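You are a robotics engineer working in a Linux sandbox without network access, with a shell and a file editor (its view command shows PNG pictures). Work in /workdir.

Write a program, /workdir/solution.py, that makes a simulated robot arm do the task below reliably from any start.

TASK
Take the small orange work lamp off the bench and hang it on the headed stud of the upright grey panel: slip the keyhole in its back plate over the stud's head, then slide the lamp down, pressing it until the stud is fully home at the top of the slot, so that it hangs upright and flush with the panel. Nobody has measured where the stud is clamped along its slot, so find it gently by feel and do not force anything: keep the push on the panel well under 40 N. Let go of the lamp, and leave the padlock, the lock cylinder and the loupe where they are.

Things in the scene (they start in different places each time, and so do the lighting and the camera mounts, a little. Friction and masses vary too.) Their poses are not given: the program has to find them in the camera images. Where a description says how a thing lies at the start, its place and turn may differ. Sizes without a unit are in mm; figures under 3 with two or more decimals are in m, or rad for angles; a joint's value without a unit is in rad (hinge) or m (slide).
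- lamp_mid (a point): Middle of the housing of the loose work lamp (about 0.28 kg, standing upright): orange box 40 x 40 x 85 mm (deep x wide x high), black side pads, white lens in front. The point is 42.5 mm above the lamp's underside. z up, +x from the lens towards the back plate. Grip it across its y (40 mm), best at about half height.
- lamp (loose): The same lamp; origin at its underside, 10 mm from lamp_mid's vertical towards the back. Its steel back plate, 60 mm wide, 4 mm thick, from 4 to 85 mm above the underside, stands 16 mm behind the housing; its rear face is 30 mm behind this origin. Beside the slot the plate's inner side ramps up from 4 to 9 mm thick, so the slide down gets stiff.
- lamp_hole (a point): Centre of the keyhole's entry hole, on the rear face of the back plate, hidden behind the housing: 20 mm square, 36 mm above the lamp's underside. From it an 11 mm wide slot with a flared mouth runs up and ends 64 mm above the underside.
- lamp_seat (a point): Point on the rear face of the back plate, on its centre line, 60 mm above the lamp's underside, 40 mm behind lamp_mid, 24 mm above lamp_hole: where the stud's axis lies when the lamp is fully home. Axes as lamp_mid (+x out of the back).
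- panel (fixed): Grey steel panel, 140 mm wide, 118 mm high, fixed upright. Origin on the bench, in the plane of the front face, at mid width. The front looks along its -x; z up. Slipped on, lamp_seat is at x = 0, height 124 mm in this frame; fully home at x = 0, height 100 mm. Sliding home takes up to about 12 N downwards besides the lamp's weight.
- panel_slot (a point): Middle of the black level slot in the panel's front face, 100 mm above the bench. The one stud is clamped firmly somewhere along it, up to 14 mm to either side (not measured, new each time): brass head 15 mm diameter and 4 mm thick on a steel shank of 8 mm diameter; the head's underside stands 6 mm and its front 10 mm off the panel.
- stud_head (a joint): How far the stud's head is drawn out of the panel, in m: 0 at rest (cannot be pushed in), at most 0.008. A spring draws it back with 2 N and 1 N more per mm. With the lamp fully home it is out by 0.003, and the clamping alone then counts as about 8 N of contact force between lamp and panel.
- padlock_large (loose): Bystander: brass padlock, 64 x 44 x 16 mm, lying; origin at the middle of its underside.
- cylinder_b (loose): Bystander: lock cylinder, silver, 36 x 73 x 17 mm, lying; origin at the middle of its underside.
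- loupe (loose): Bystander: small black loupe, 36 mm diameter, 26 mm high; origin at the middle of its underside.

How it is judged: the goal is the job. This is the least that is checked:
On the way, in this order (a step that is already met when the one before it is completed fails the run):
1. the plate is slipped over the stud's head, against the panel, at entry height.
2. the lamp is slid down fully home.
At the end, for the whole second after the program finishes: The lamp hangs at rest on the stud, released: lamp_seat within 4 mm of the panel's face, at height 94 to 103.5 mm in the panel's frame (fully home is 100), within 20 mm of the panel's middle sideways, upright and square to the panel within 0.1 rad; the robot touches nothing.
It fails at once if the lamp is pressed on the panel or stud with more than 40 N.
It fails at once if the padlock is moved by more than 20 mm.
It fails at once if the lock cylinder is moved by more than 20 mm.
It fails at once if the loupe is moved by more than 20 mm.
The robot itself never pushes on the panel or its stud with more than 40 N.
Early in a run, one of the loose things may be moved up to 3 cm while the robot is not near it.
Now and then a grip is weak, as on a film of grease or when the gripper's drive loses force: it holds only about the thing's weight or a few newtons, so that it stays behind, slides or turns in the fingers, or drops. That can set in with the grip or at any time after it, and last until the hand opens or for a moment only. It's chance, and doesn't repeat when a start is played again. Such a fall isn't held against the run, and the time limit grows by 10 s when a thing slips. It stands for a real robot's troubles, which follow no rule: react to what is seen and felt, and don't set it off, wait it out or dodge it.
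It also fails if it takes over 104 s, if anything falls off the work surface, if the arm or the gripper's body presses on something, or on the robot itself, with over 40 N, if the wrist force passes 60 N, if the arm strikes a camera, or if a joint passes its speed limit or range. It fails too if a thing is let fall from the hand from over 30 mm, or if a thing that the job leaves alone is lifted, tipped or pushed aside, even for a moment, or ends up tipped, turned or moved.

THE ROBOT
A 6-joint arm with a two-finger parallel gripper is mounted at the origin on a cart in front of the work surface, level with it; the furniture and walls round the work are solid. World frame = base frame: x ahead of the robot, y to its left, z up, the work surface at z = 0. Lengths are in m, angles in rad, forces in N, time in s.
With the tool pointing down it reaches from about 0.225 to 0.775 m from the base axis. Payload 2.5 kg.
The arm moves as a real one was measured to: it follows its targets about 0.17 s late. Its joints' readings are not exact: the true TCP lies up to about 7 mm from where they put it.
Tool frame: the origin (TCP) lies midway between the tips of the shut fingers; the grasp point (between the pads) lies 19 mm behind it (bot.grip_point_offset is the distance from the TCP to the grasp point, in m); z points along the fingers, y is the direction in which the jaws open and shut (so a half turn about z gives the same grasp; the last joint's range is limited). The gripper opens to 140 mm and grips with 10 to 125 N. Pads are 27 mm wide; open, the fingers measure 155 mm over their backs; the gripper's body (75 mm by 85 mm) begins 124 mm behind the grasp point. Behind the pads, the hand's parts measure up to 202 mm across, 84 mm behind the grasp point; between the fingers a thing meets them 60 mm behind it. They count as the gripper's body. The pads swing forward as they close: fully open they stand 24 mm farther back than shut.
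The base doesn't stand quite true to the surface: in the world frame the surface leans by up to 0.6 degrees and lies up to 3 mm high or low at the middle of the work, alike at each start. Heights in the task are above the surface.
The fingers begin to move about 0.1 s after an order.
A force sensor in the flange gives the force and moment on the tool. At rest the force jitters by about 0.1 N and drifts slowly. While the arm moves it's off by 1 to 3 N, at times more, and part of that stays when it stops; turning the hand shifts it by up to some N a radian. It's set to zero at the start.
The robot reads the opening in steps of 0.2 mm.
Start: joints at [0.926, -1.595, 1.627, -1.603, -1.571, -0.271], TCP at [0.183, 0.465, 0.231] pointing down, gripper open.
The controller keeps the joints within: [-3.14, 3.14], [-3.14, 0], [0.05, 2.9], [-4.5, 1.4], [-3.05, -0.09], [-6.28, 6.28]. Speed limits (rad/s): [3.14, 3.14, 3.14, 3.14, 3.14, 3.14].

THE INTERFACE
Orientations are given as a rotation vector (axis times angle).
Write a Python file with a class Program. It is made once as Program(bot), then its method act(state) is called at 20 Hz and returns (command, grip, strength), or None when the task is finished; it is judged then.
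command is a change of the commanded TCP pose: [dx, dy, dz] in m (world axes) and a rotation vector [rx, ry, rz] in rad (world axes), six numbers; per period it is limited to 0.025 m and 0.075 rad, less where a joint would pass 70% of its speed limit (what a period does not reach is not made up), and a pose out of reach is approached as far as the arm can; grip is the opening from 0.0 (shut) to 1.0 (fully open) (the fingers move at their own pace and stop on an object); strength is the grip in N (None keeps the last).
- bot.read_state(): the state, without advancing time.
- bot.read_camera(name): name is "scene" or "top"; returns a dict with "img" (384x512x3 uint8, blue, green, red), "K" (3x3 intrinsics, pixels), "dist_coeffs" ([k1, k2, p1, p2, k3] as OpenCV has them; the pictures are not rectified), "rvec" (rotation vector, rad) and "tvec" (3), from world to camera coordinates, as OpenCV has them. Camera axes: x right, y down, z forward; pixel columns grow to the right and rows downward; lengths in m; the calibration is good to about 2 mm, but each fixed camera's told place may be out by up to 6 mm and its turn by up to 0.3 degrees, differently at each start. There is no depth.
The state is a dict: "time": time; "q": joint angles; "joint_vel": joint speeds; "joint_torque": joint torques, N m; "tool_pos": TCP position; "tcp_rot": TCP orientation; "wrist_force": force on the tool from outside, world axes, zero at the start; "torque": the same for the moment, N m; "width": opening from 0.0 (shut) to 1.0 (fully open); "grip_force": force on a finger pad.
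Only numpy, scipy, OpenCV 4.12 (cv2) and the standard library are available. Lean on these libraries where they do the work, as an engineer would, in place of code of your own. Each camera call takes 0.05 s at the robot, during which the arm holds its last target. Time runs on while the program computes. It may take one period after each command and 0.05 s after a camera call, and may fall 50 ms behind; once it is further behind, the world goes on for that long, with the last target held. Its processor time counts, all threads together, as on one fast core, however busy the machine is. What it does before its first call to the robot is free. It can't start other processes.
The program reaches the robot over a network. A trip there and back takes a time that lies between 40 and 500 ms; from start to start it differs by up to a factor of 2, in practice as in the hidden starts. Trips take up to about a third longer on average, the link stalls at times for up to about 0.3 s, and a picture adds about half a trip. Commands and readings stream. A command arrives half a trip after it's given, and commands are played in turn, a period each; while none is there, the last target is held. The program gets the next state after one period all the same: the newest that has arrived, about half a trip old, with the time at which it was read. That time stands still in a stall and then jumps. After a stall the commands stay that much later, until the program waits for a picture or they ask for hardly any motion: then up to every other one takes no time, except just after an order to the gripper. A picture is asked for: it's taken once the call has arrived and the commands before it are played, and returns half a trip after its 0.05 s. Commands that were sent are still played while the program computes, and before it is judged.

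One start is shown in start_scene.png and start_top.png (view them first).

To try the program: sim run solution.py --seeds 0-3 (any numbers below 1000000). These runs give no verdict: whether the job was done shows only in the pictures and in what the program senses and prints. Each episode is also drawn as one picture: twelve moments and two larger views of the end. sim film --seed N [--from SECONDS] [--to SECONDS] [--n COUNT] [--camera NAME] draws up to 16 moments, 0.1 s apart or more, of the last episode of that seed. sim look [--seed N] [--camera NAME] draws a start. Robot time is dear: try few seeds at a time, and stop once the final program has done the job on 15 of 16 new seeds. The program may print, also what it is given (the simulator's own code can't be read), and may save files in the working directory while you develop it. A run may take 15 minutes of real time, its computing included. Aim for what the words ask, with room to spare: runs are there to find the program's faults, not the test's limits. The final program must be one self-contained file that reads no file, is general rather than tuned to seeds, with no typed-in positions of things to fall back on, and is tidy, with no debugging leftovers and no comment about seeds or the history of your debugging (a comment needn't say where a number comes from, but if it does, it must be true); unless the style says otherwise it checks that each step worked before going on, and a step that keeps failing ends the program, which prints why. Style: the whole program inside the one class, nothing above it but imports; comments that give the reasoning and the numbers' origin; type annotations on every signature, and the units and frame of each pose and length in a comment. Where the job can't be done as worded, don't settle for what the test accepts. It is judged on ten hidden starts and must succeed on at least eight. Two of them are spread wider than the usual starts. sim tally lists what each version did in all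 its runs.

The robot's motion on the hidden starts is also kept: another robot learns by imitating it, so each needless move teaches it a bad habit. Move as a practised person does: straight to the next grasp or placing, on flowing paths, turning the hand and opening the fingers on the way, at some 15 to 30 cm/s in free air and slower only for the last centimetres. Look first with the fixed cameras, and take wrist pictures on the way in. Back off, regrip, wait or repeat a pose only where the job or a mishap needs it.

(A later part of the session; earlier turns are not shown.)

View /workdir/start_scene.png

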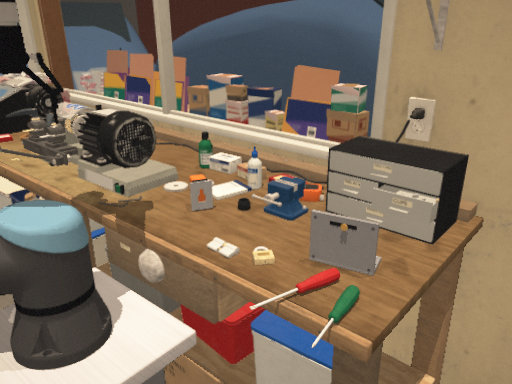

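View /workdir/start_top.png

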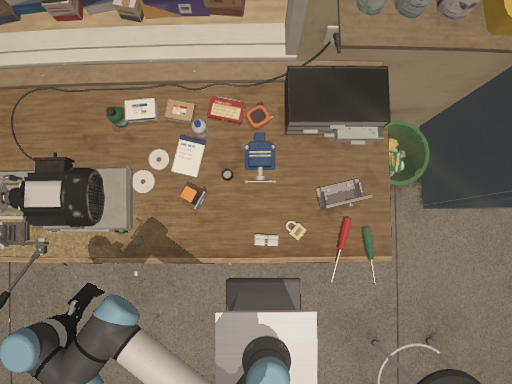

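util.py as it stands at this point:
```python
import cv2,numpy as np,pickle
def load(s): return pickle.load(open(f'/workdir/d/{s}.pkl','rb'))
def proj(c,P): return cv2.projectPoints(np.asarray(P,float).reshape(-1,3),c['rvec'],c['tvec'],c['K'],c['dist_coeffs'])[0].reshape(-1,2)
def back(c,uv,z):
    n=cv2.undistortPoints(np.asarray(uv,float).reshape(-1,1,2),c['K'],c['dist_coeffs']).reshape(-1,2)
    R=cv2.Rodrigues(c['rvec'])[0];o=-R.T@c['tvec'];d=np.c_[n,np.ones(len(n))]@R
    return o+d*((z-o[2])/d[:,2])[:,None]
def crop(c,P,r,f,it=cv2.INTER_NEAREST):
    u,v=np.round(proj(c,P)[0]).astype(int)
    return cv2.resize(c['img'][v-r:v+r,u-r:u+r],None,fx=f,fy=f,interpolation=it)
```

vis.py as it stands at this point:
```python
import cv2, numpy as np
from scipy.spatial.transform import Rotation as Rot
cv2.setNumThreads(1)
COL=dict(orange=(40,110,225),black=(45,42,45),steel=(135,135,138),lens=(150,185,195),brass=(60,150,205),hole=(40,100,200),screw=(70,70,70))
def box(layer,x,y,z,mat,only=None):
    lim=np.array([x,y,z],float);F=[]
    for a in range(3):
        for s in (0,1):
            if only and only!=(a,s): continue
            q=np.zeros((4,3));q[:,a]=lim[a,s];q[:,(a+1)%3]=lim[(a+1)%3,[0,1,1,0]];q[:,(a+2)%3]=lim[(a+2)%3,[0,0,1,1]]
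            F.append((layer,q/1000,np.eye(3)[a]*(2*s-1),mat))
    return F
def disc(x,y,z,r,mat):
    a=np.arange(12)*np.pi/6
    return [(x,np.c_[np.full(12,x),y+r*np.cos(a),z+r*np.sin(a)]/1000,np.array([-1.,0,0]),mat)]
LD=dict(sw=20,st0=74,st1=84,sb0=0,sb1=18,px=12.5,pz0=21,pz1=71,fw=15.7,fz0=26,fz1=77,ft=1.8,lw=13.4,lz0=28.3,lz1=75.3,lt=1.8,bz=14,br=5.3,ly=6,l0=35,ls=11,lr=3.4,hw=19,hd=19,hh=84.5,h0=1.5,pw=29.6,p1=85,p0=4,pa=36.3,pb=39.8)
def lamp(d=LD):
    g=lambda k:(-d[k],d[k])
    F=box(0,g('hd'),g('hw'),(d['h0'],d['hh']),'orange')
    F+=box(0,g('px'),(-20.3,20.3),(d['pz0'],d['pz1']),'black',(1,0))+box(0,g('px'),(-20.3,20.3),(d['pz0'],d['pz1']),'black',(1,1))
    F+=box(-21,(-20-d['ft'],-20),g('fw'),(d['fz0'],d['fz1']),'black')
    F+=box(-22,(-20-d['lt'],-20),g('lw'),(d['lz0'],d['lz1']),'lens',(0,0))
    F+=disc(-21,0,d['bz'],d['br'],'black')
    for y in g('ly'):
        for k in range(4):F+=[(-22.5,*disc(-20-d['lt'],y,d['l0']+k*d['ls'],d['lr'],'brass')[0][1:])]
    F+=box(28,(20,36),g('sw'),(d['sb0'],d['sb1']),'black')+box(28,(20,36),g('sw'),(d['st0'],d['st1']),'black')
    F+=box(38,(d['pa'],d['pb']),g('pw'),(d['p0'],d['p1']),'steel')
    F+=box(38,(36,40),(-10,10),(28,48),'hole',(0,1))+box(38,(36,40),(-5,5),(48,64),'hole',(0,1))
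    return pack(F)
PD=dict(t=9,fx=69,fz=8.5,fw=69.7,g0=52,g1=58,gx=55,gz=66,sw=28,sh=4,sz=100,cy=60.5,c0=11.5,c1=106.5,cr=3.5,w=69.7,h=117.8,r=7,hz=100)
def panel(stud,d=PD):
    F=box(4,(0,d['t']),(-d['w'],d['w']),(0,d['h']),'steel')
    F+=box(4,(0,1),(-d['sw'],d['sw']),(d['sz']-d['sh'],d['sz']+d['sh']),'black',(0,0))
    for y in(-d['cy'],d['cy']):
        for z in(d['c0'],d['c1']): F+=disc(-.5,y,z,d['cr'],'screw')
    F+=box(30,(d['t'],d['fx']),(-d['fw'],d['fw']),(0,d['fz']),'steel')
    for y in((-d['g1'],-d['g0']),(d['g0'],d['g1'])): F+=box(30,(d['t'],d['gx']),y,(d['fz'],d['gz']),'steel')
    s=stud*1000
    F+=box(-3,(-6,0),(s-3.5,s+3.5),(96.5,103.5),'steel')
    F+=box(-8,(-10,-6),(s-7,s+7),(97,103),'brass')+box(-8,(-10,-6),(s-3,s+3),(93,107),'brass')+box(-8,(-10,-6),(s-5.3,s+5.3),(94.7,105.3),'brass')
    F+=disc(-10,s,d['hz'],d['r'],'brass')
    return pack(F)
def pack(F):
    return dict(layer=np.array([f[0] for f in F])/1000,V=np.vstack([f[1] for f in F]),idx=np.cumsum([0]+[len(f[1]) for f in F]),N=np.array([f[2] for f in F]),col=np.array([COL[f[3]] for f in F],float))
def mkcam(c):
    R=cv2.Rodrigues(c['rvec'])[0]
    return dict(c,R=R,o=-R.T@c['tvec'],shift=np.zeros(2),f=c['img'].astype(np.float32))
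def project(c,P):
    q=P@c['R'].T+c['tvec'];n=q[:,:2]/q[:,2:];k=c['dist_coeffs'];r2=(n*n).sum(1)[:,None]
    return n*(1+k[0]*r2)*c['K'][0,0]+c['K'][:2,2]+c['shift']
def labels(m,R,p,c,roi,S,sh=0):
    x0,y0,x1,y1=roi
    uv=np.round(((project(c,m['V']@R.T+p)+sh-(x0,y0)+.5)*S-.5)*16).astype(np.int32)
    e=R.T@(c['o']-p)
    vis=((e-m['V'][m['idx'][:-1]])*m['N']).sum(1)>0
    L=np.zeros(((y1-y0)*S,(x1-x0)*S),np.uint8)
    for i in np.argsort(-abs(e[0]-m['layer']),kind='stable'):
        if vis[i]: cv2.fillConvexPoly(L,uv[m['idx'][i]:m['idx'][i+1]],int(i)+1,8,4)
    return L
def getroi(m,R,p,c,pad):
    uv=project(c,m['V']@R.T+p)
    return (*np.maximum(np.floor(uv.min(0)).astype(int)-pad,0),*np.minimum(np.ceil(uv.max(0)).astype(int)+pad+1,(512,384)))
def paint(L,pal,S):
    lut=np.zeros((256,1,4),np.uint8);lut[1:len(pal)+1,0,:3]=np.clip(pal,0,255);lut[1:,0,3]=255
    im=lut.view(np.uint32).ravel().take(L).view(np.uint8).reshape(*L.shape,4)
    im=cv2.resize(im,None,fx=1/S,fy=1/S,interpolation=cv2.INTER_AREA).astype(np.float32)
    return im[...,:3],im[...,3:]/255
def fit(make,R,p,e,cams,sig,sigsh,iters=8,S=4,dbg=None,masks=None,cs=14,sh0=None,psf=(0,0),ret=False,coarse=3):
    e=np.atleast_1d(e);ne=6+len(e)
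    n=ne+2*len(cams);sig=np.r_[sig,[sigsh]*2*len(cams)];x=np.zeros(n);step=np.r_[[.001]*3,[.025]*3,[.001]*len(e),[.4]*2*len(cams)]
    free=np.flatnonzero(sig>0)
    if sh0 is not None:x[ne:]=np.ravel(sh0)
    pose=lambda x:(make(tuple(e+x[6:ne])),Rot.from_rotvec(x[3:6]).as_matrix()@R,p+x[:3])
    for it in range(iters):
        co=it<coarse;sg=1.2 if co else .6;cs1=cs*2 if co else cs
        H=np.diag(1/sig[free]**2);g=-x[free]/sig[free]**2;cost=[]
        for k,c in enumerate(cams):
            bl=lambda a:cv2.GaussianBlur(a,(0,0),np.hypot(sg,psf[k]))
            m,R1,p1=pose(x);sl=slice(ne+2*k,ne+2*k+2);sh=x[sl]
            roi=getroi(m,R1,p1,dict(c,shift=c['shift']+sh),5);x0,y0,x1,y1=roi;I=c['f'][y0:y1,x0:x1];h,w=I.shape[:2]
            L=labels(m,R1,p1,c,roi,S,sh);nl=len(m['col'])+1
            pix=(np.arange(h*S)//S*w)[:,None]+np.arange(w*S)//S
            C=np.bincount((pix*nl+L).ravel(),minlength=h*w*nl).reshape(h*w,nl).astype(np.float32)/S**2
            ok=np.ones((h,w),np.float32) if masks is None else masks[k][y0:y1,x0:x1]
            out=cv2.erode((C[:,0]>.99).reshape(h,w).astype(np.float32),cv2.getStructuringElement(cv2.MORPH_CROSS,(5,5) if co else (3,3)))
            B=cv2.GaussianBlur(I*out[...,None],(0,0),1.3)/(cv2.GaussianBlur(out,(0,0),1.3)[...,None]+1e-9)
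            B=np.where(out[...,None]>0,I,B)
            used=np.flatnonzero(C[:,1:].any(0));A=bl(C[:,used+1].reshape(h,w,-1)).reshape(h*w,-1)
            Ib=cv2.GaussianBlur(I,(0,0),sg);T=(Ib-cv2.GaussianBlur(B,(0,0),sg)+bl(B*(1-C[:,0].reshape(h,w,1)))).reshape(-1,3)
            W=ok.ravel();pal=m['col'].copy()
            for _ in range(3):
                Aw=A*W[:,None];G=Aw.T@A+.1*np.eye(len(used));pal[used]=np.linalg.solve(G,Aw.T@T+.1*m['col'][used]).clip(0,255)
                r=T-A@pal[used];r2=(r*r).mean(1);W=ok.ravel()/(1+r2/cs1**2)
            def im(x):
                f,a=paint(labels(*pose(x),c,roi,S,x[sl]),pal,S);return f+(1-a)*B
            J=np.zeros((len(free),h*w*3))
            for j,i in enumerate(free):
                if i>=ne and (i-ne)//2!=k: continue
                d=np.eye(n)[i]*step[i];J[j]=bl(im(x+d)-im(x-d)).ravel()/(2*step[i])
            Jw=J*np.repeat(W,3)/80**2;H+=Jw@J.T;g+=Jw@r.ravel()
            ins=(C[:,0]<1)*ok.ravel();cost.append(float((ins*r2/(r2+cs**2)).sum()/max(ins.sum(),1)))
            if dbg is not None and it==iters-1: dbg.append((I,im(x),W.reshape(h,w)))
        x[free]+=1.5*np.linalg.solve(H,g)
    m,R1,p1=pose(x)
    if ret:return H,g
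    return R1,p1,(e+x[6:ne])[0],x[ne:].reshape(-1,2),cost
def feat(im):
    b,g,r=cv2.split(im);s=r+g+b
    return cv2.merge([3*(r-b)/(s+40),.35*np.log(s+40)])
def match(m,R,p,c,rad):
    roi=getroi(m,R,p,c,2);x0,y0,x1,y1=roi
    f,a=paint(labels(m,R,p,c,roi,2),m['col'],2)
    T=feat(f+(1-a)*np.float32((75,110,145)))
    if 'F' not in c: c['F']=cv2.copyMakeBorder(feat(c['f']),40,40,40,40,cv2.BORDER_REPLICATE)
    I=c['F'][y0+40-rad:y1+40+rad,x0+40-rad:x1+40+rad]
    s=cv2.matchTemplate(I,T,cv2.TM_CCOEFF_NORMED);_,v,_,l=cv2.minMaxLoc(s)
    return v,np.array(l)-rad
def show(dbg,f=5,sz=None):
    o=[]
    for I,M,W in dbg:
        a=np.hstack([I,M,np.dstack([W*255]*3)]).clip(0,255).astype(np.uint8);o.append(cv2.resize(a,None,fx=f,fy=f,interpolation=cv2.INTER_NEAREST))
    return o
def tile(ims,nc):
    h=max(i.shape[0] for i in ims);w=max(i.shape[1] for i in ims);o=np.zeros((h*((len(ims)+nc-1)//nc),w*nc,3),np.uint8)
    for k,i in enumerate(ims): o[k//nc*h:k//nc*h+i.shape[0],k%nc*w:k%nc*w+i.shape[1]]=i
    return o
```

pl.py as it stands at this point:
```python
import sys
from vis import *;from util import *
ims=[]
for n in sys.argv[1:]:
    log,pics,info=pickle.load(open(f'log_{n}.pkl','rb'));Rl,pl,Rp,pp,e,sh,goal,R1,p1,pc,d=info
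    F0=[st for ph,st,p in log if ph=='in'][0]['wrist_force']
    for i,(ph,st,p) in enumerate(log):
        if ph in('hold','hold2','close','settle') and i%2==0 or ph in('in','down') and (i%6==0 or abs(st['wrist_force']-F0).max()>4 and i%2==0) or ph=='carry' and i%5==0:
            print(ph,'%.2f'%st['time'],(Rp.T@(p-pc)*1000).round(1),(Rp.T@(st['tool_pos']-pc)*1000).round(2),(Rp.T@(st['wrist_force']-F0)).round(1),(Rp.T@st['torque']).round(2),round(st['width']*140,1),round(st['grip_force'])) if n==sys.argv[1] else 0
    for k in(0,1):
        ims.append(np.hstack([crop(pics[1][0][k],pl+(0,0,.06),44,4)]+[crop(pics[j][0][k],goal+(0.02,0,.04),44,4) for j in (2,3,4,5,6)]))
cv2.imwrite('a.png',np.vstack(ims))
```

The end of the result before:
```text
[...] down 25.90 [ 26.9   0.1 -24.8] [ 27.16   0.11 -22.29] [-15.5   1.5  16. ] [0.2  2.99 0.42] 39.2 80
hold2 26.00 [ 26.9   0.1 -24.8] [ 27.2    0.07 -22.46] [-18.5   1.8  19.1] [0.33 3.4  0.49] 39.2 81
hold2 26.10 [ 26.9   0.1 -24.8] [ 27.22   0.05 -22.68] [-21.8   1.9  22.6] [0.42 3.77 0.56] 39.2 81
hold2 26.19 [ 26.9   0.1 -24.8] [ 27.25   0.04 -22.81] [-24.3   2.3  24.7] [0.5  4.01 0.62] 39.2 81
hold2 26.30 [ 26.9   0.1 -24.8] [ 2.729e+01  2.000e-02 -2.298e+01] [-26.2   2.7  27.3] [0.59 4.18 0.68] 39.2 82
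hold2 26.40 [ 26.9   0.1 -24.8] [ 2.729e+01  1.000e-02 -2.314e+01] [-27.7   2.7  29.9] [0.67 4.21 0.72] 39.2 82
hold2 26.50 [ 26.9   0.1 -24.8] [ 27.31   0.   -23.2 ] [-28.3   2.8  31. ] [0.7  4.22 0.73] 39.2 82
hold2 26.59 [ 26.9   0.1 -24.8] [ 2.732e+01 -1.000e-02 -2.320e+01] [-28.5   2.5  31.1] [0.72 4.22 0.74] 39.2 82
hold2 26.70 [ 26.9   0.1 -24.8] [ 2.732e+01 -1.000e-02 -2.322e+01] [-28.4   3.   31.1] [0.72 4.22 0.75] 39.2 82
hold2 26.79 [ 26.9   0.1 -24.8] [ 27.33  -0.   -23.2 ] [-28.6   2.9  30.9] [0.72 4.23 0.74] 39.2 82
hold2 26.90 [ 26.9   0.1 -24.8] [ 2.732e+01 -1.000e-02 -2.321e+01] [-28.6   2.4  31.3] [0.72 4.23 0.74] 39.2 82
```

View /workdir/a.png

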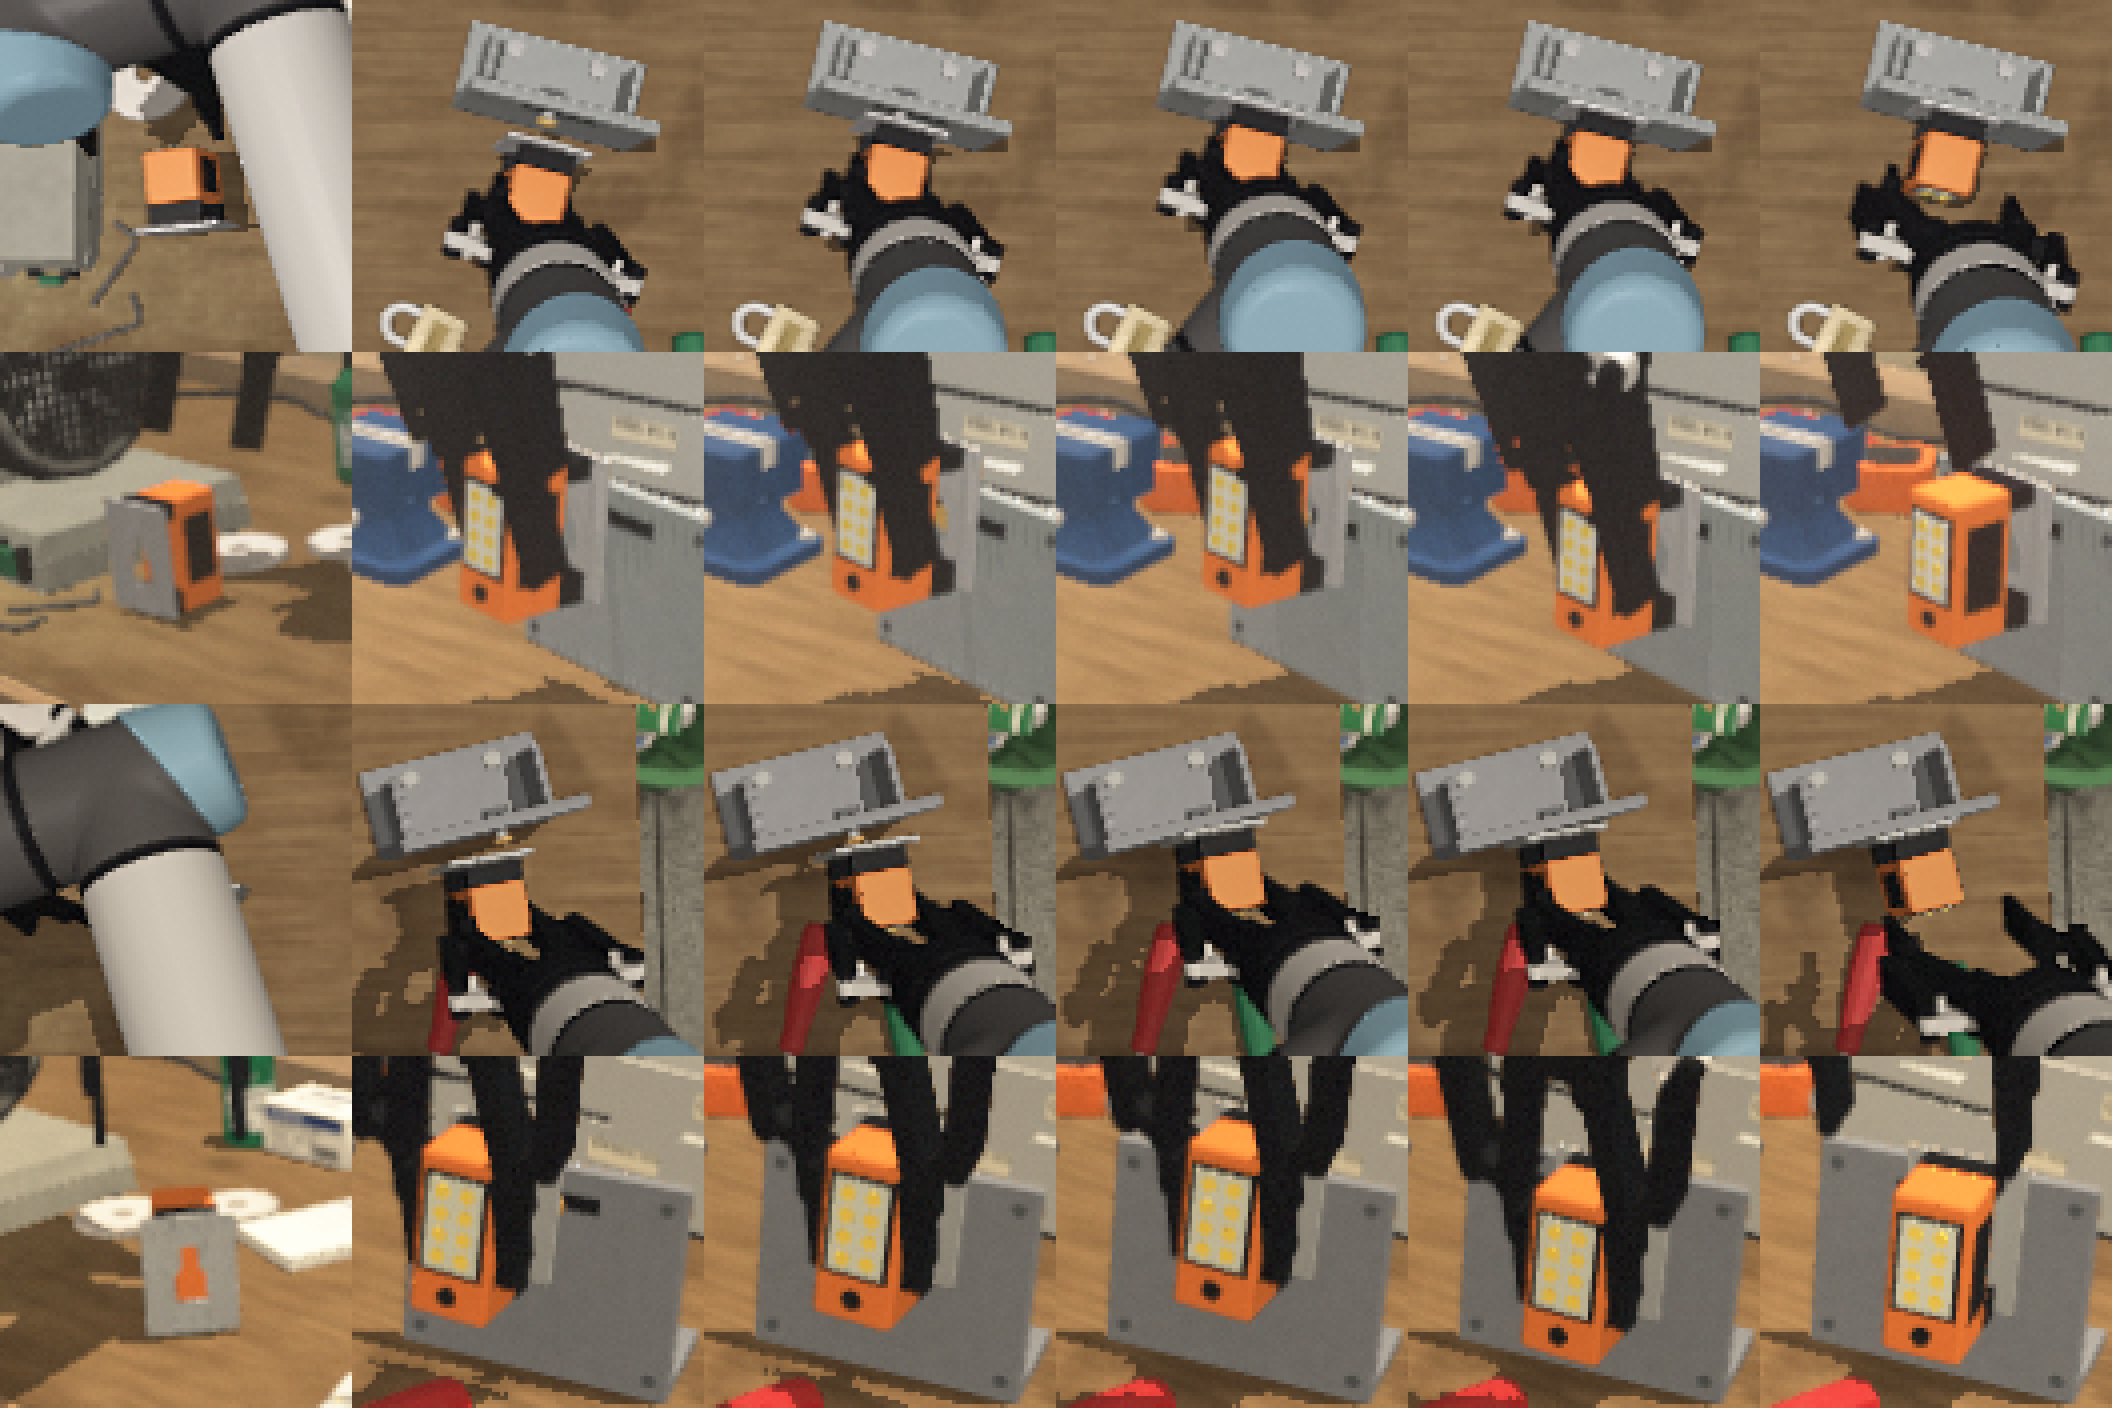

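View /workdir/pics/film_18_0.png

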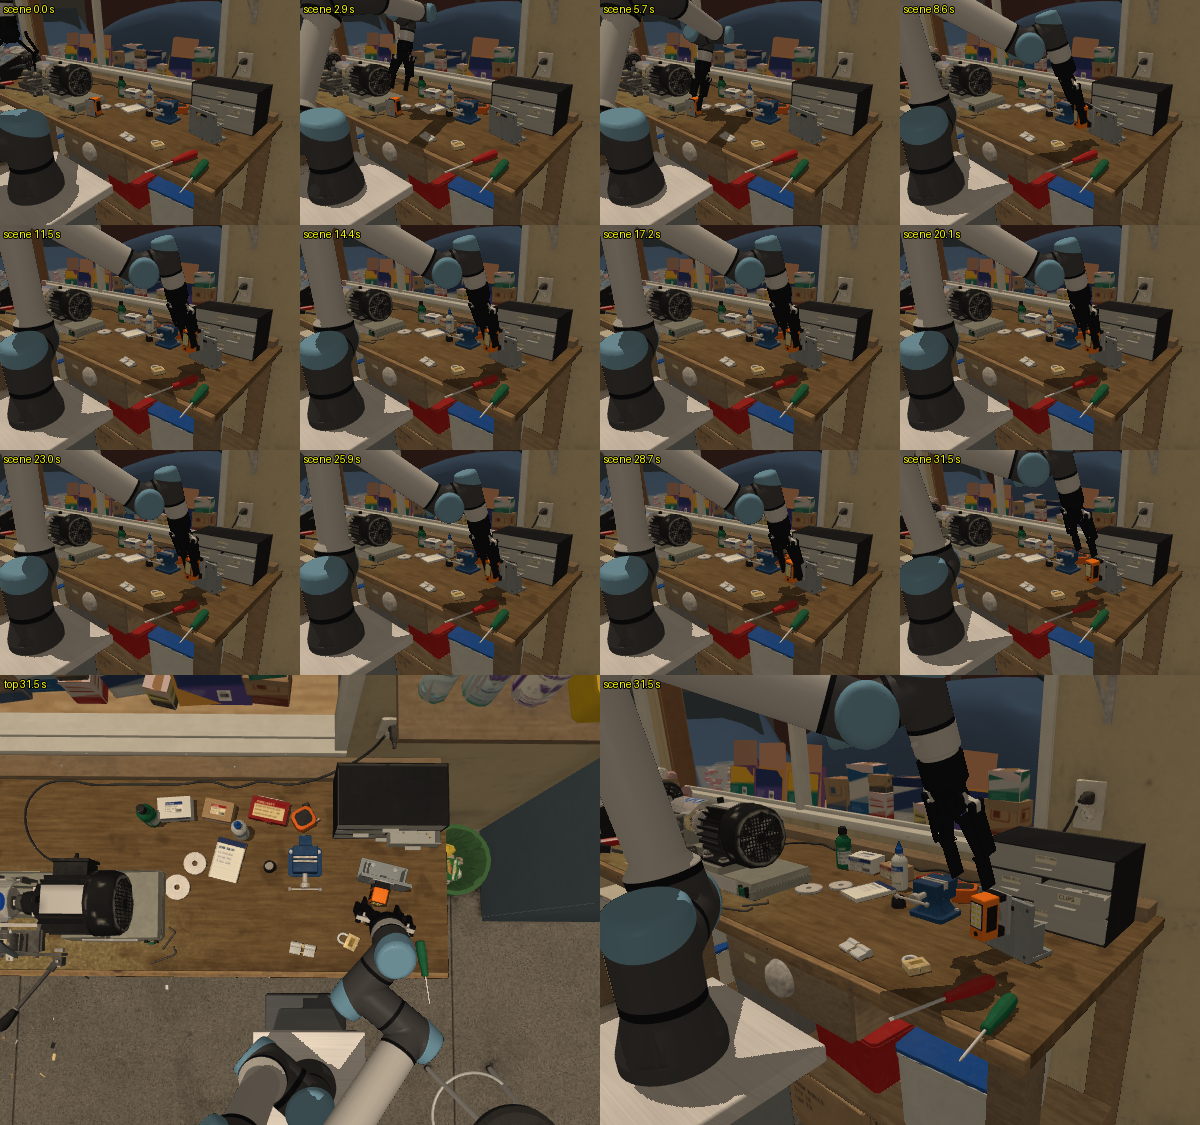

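```bash
cd /workdir; python3 - <<'E'
s=open('vis.py').read()
s=s.replace("def lamp(d=LD):","def lamp(d=LD,fing=None):").replace("""'hole',(0,1))
    return pack(F)""","""'hole',(0,1))
    if fing is not None:
        T=Rot.from_euler('y',-20,degrees=True).as_matrix()
        for y in((-32,-20.5),(20.5,32)):
            F+=[((0,y[0]*5,0),q@T.T+(fing[0],0,.046+fing[1]),T@n,m) for _,q,n,m in box(0,(-13.5,13.5),y,(-16,60),'black')]
    return pack(F)""")
s=s.replace("layer=np.array([f[0] for f in F])/1000","layer=np.array([f[0] if isinstance(f[0],tuple) else (f[0],0,0) for f in F])/1000").replace("-abs(e[0]-m['layer'])","-np.linalg.norm(e-m['layer'],axis=1)")
open('vis.py','w').write(s)
E
cat > t4.py <<'E'
import sys,functools
from vis import *;from util import *
LM=lamp();pm=functools.lru_cache(64)(lambda e:panel(e[0]));lf=functools.lru_cache(64)(lambda e:lamp(fing=e))
A=[]
for n in sys.argv[1:]:
    log,pics,info=pickle.load(open(f'log_{n}.pkl','rb'));Rl,pl,Rp,pp,e,sh,goal,R1,p1,pc,d=info
    dbg=[];print(fit(pm,Rp,pp,e,[mkcam(c) for c in pics[0][0]],[.02,.02,.003,0,0,.3,.01],2,sh0=sh,dbg=dbg,coarse=0)[1:]);A+=show(dbg,4)
    for j in (2,3,4,5,6):
        cams=[dict(mkcam(c),shift=k) for c,k in zip(pics[j][0],sh)]
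        dp=pics[min(j,5)][1]['tool_pos']-pics[2][1]['tool_pos'];o=''
        for mk,e0,se in((lambda e:LM,0,[0]),(lf,[0,0],[.005,.005])):
            dbg=[];R,p,f,_,c=fit(mk,Rp,p1+dp,e0,cams,[.02,.02,.02,.01,.03,.01]+se,0,dbg=dbg,iters=12)
            o+=str([((Rp.T@(p+R@[.04,0,.036]-pp)-[0,e,.1])*1000).round(1),((Rp.T@(p-dp+R@[.04,0,.036]-pp)-[0,e,.1])*1000).round(1),Rot.from_matrix(Rp.T@R).as_rotvec(True).round(1),np.round(c,2)]).replace('array','')
            if j==2 and se[0] or j==6 and not se[0]:A+=show(dbg,4)
        print(j,o)
cv2.imwrite('a.png',tile(A,2))
E
python3 t4.py 4794 4753
```

View /workdir/a.png

```text
(array([ 0.56898861, -0.20436472,  0.00060736]), np.float64(0.009247947268642354), array([[-0.75844438, -0.23513721],
       [-0.08005802, -0.88384734]]), [0.13702332395538305, 0.07812033697946])
2 [([-28.4,  -0.1,  -2.7]), ([-28.4,  -0.1,  -2.7]), ([0.3, 1. , 0.1]), ([0.24, 0.33])][([-29.1,  -0.4,  -3. ]), ([-29.1,  -0.4,  -3. ]), ([-0. ,  1.7,  0.3]), ([0.27, 0.2 ])]
3 [([-14.2,  -0.4,  -0.4]), ([-28.6,  -0.5,  -3. ]), ([0.1, 1.2, 0.1]), ([0.28, 0.33])][([-14.6,  -0.8,  -0.5]), ([-29.1,  -0.8,  -3.2]), ([-0.1,  1.7,  0.2]), ([0.3 , 0.21])]
4 [([-0.5,  0.1, -1.7]), ([-28.4,  -0. ,  -3.4]), ([0.3, 1.2, 0.2]), ([0.3 , 0.33])][([-0.9, -0.4, -1.8]), ([-28.9,  -0.4,  -3.6]), ([0.1, 1.6, 0.3]), ([0.33, 0.21])]
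5 [([ -0.8,  -0.2, -25. ]), ([-28.3,  -0.1,  -2.1]), ([0.1, 0.2, 0.3]), ([0.28, 0.33])][([ -1.1,  -0.4, -25.1]), ([-28.7,  -0.3,  -2.2]), ([0.2, 0.5, 0.3]), ([0.32, 0.2 ])]
6 [([ -0.2,  -0. , -23.7]), ([-27.8,   0.1,  -0.8]), ([ 0.7, -0.8,  0.4]), ([0.17, 0.14])][([  0. ,   0.2, -23.5]), ([-27.5,   0.3,  -0.6]), ([ 0.8, -1.2,  0.2]), ([0.23, 0.33])]
(array([ 0.51046025, -0.25776666, -0.0032341 ]), np.float64(-0.005666839806484288), array([[-1.24557492,  2.83138623],
       [ 1.19458696, -0.77380501]]), [0.19396680650462986, 0.03703534846087744])
2 [([-17.4,  24.9,  -3.5]), ([-17.4,  24.9,  -3.5]), ([ 0.5,  0.2, -0.9]), ([0.27, 0.41])][([-18.2,  23.9,  -4.3]), ([-18.2,  23.9,  -4.3]), ([ 0.8,  1.2, -1.7]), ([0.21, 0.28])]
3 [([-14.3,   0.7,  -0.4]), ([-17.6,  25.1,  -3.7]), ([ 0.5,  0.3, -0.6]), ([0.27, 0.4 ])][([-14.5,  -0.2,  -0.7]), ([-17.8,  24.2,  -3.9]), ([ 0.8,  0.6, -1.4]), ([0.21, 0.27])]
4 [([-2.5,  0.3, -0.6]), ([-17.8,  24.9,  -3.5]), ([ 0.6,  0.2, -0.7]), ([0.26, 0.4 ])][([-3. , -0.6, -1. ]), ([-18.3,  24. ,  -3.9]), ([ 0.7,  0.6, -1.5]), ([0.2 , 0.27])]
5 [([ -2.8,   1.7, -25.2]), ([-17.8,  25.3,  -3.3]), ([ 0.4,  0.1, -0.4]), ([0.27, 0.4 ])][([ -3.3,   0.9, -25.8]), ([-18.3,  24.6,  -3.8]), ([ 0.5,  0.8, -1.1]), ([0.21, 0.28])]
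6 [([ -0.2,  -1.4, -24.1]), ([-15.2,  22.3,  -2.1]), ([ 0.4, -1.3,  0.3]), ([0.12, 0.15])][([  0.3,  -1.3, -23.9]), ([-14.7,  22.3,  -2. ]), ([ 0.3, -1.6,  0.2]), ([0.2 , 0.22])]
```

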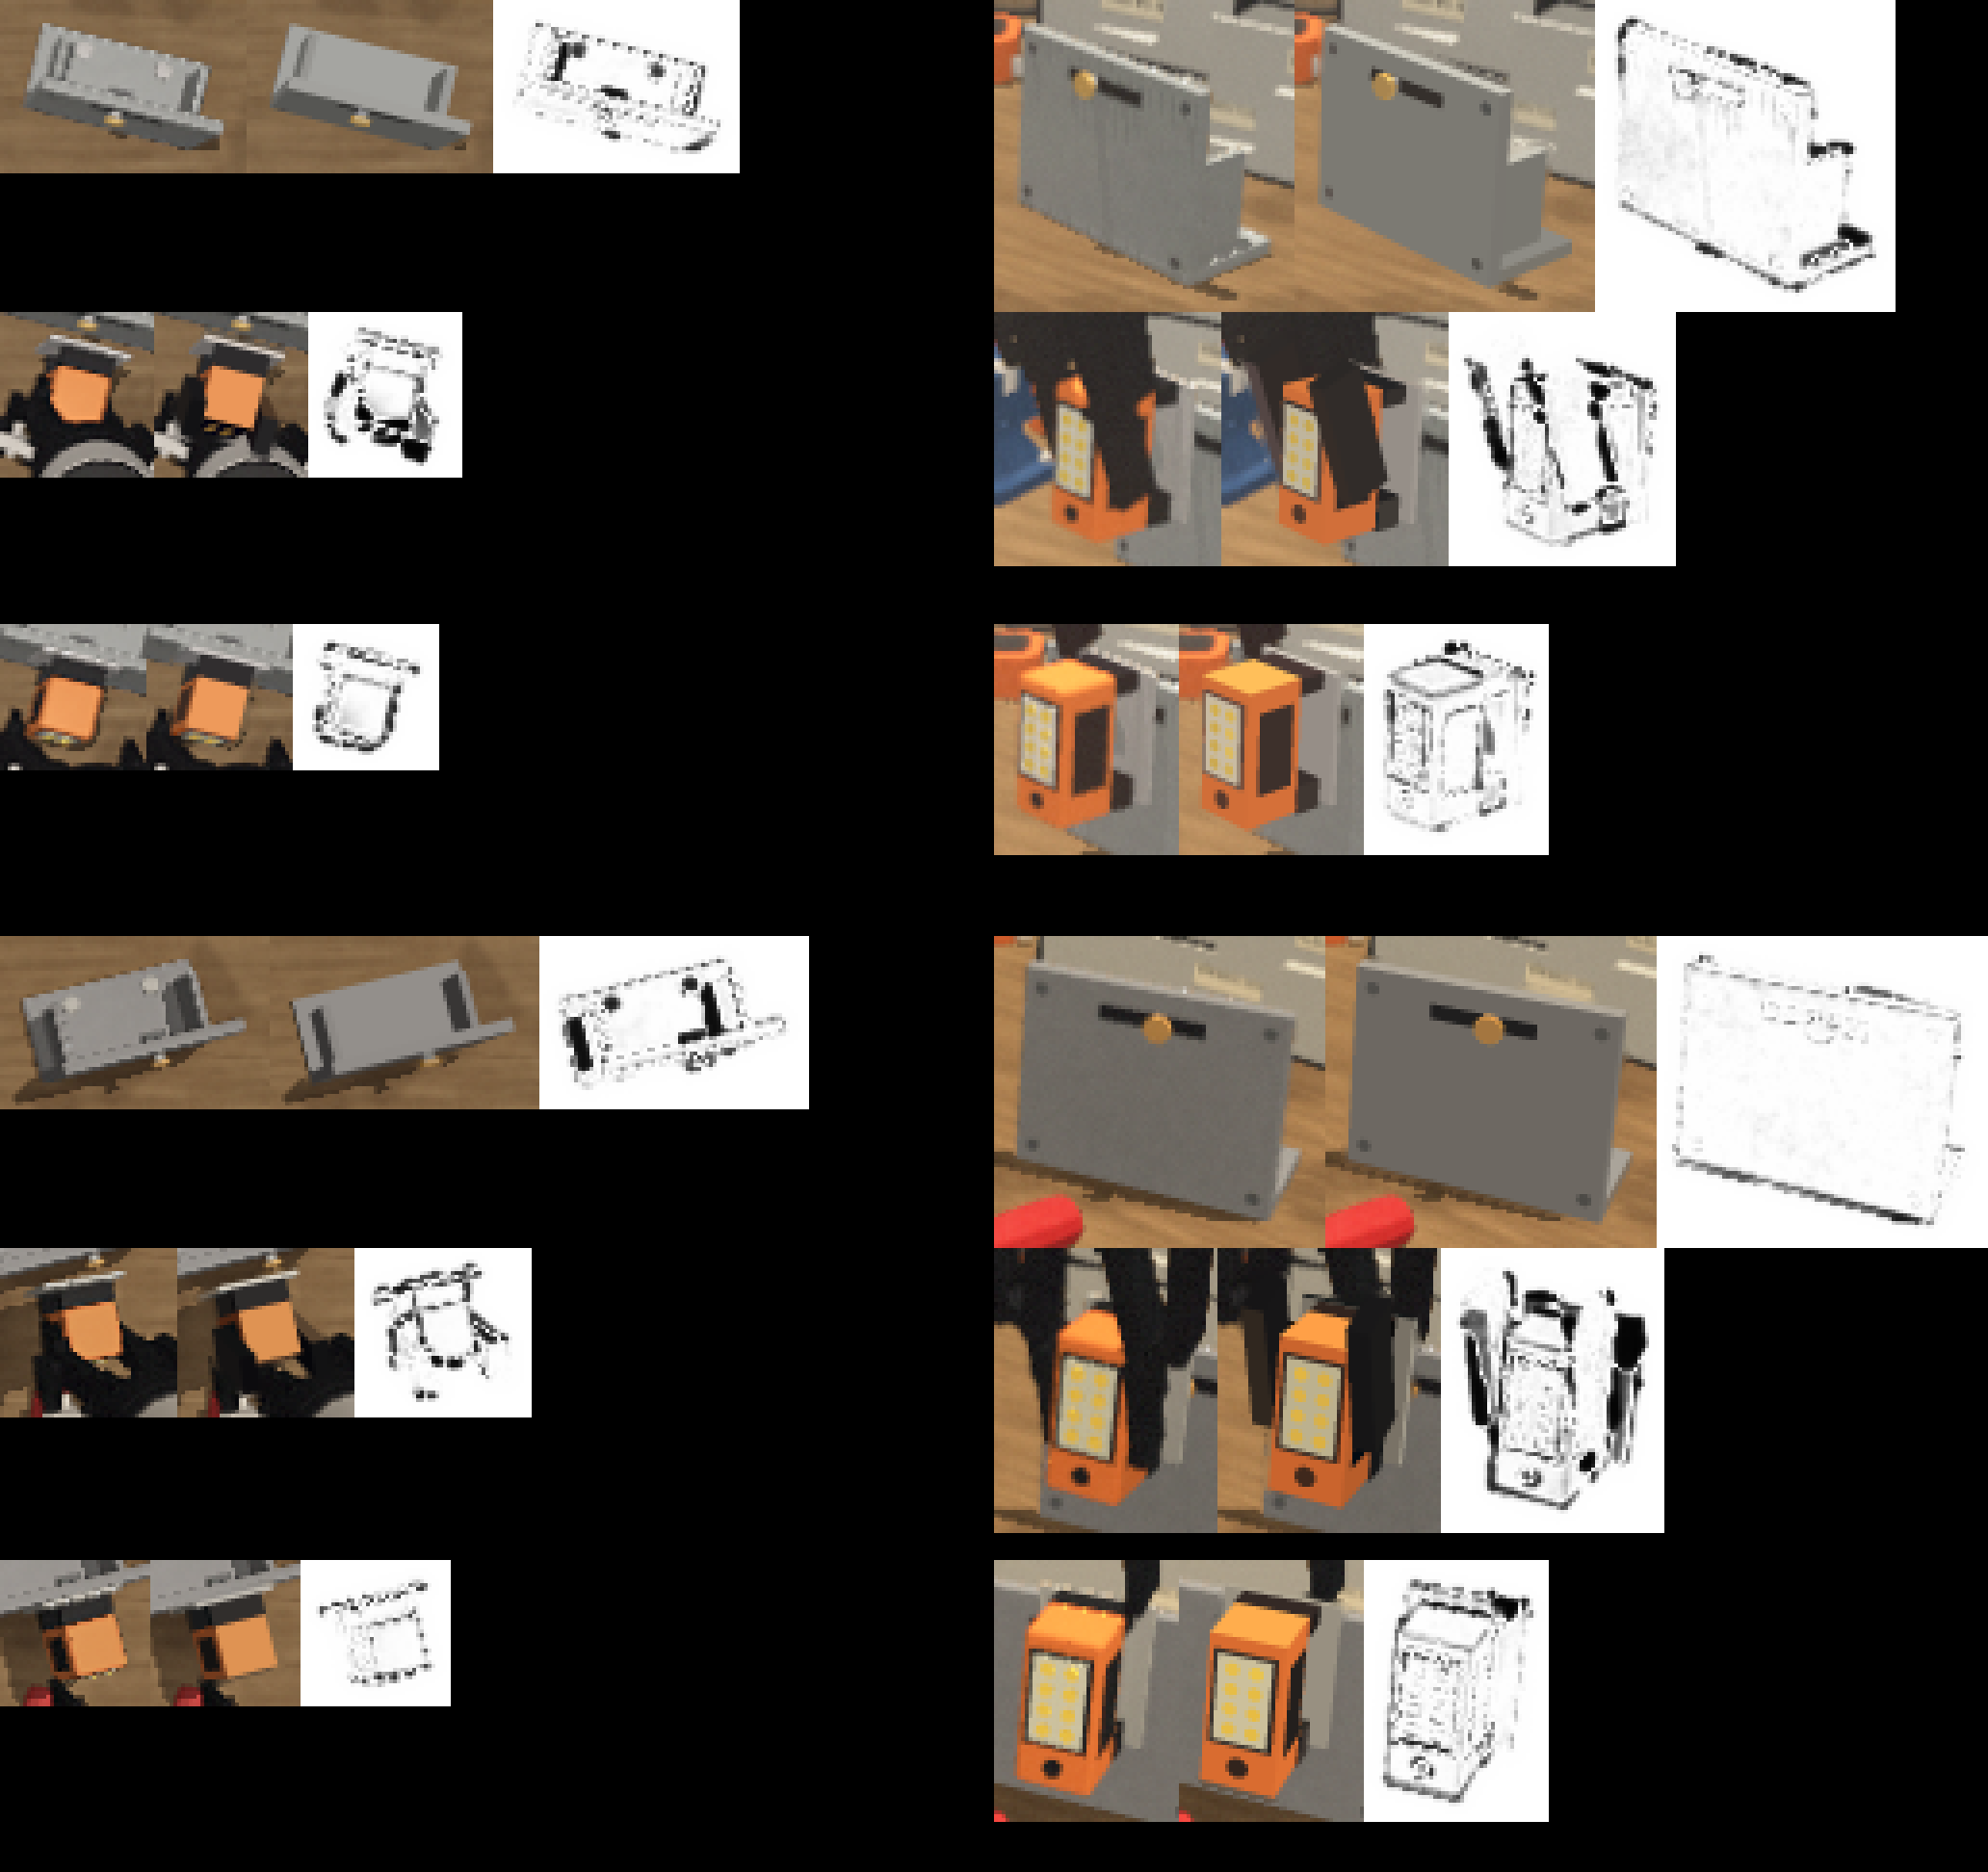

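```bash
cd /workdir; cat > t5.py <<'E'
import pickle,numpy as np
from scipy.spatial.transform import Rotation as Rot
log,pics,info=pickle.load(open('log_4753.pkl','rb'))
DH=[(.1625,0,1),(0,-.425,0),(0,-.3922,0),(.1333,0,1),(.0997,0,-1),(0,0,0)]
for ph,st,p in log[::50]:
    T=np.diag([-1.,-1,1,1])
    for q,(d,a,al) in zip(st['q'],DH):
        A=np.eye(4);A[:3,:3]=Rot.from_euler('ZX',[q,al*np.pi/2]).as_matrix();A[:3,3]=a*np.cos(q),a*np.sin(q),d;T=T@A
    print(ph,st['q'].round(2),(T[:3,:3].T@(st['tool_pos']-T[:3,3])).round(4),Rot.from_matrix(T[:3,:3].T@Rot.from_rotvec(st['tcp_rot']).as_matrix()).as_rotvec().round(3))
from util import *
d=load(0)
for n,uv,z in(('motor base',(132,200),.03),):print(back(d['top'],uv,z))
cv2.imwrite('a.png',np.hstack([cv2.resize(d['top']['img'][60:300,0:240],None,fx=4,fy=4),cv2.resize(d['scene']['img'][40:280,0:240],None,fx=4,fy=4)]))
print(proj(d['top'],[[.45,y,z] for z in(0,.15) for y in(.3,.4,.5,.6)]).round()*4-(0,240))
E
python3 t5.py
```

View /workdir/a.png

```text
app [ 0.93 -1.59  1.63 -1.6  -1.57 -0.27] [-6.000e-04 -3.000e-04  3.434e-01] [ 0.    -0.    -1.571]
app [ 0.32 -1.19  1.52 -1.61 -1.77 -0.6 ] [-5.000e-04 -3.000e-04  3.432e-01] [ 0.    -0.    -1.571]
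carry [ 0.28 -1.35  1.79 -1.85 -1.88 -1.07] [-2.000e-04 -5.000e-04  3.431e-01] [-0.    -0.    -1.571]
settle [-1.   -1.64  2.14 -2.22 -1.26 -4.26] [2.000e-04 9.000e-04 3.435e-01] [ 0.     0.    -1.571]
in [-1.   -1.58  2.08 -2.21 -1.26 -4.27] [2.000e-04 9.000e-04 3.435e-01] [ 0.    -0.    -1.571]
in [-0.98 -1.57  2.07 -2.22 -1.26 -4.25] [2.000e-04 9.000e-04 3.435e-01] [ 0.    -0.    -1.571]
down [-0.98 -1.57  2.08 -2.23 -1.26 -4.25] [2.000e-04 9.000e-04 3.435e-01] [ 0.    -0.    -1.571]
down [-0.98 -1.56  2.09 -2.26 -1.26 -4.25] [2.000e-04 9.000e-04 3.435e-01] [ 0.     0.    -1.571]
down [-0.98 -1.55  2.11 -2.28 -1.26 -4.25] [2.000e-04 9.000e-04 3.435e-01] [ 0.    -0.    -1.571]
open [-0.98 -1.54  2.11 -2.3  -1.26 -4.25] [2.000e-04 9.000e-04 3.435e-01] [ 0.    -0.    -1.571]
[[0.50640663 0.41562607 0.03      ]]
[[684. 636.]
 [556. 636.]
 [432. 636.]
 [308. 632.]
 [640. 628.]
 [500. 628.]
 [360. 628.]
 [228. 628.]]
```

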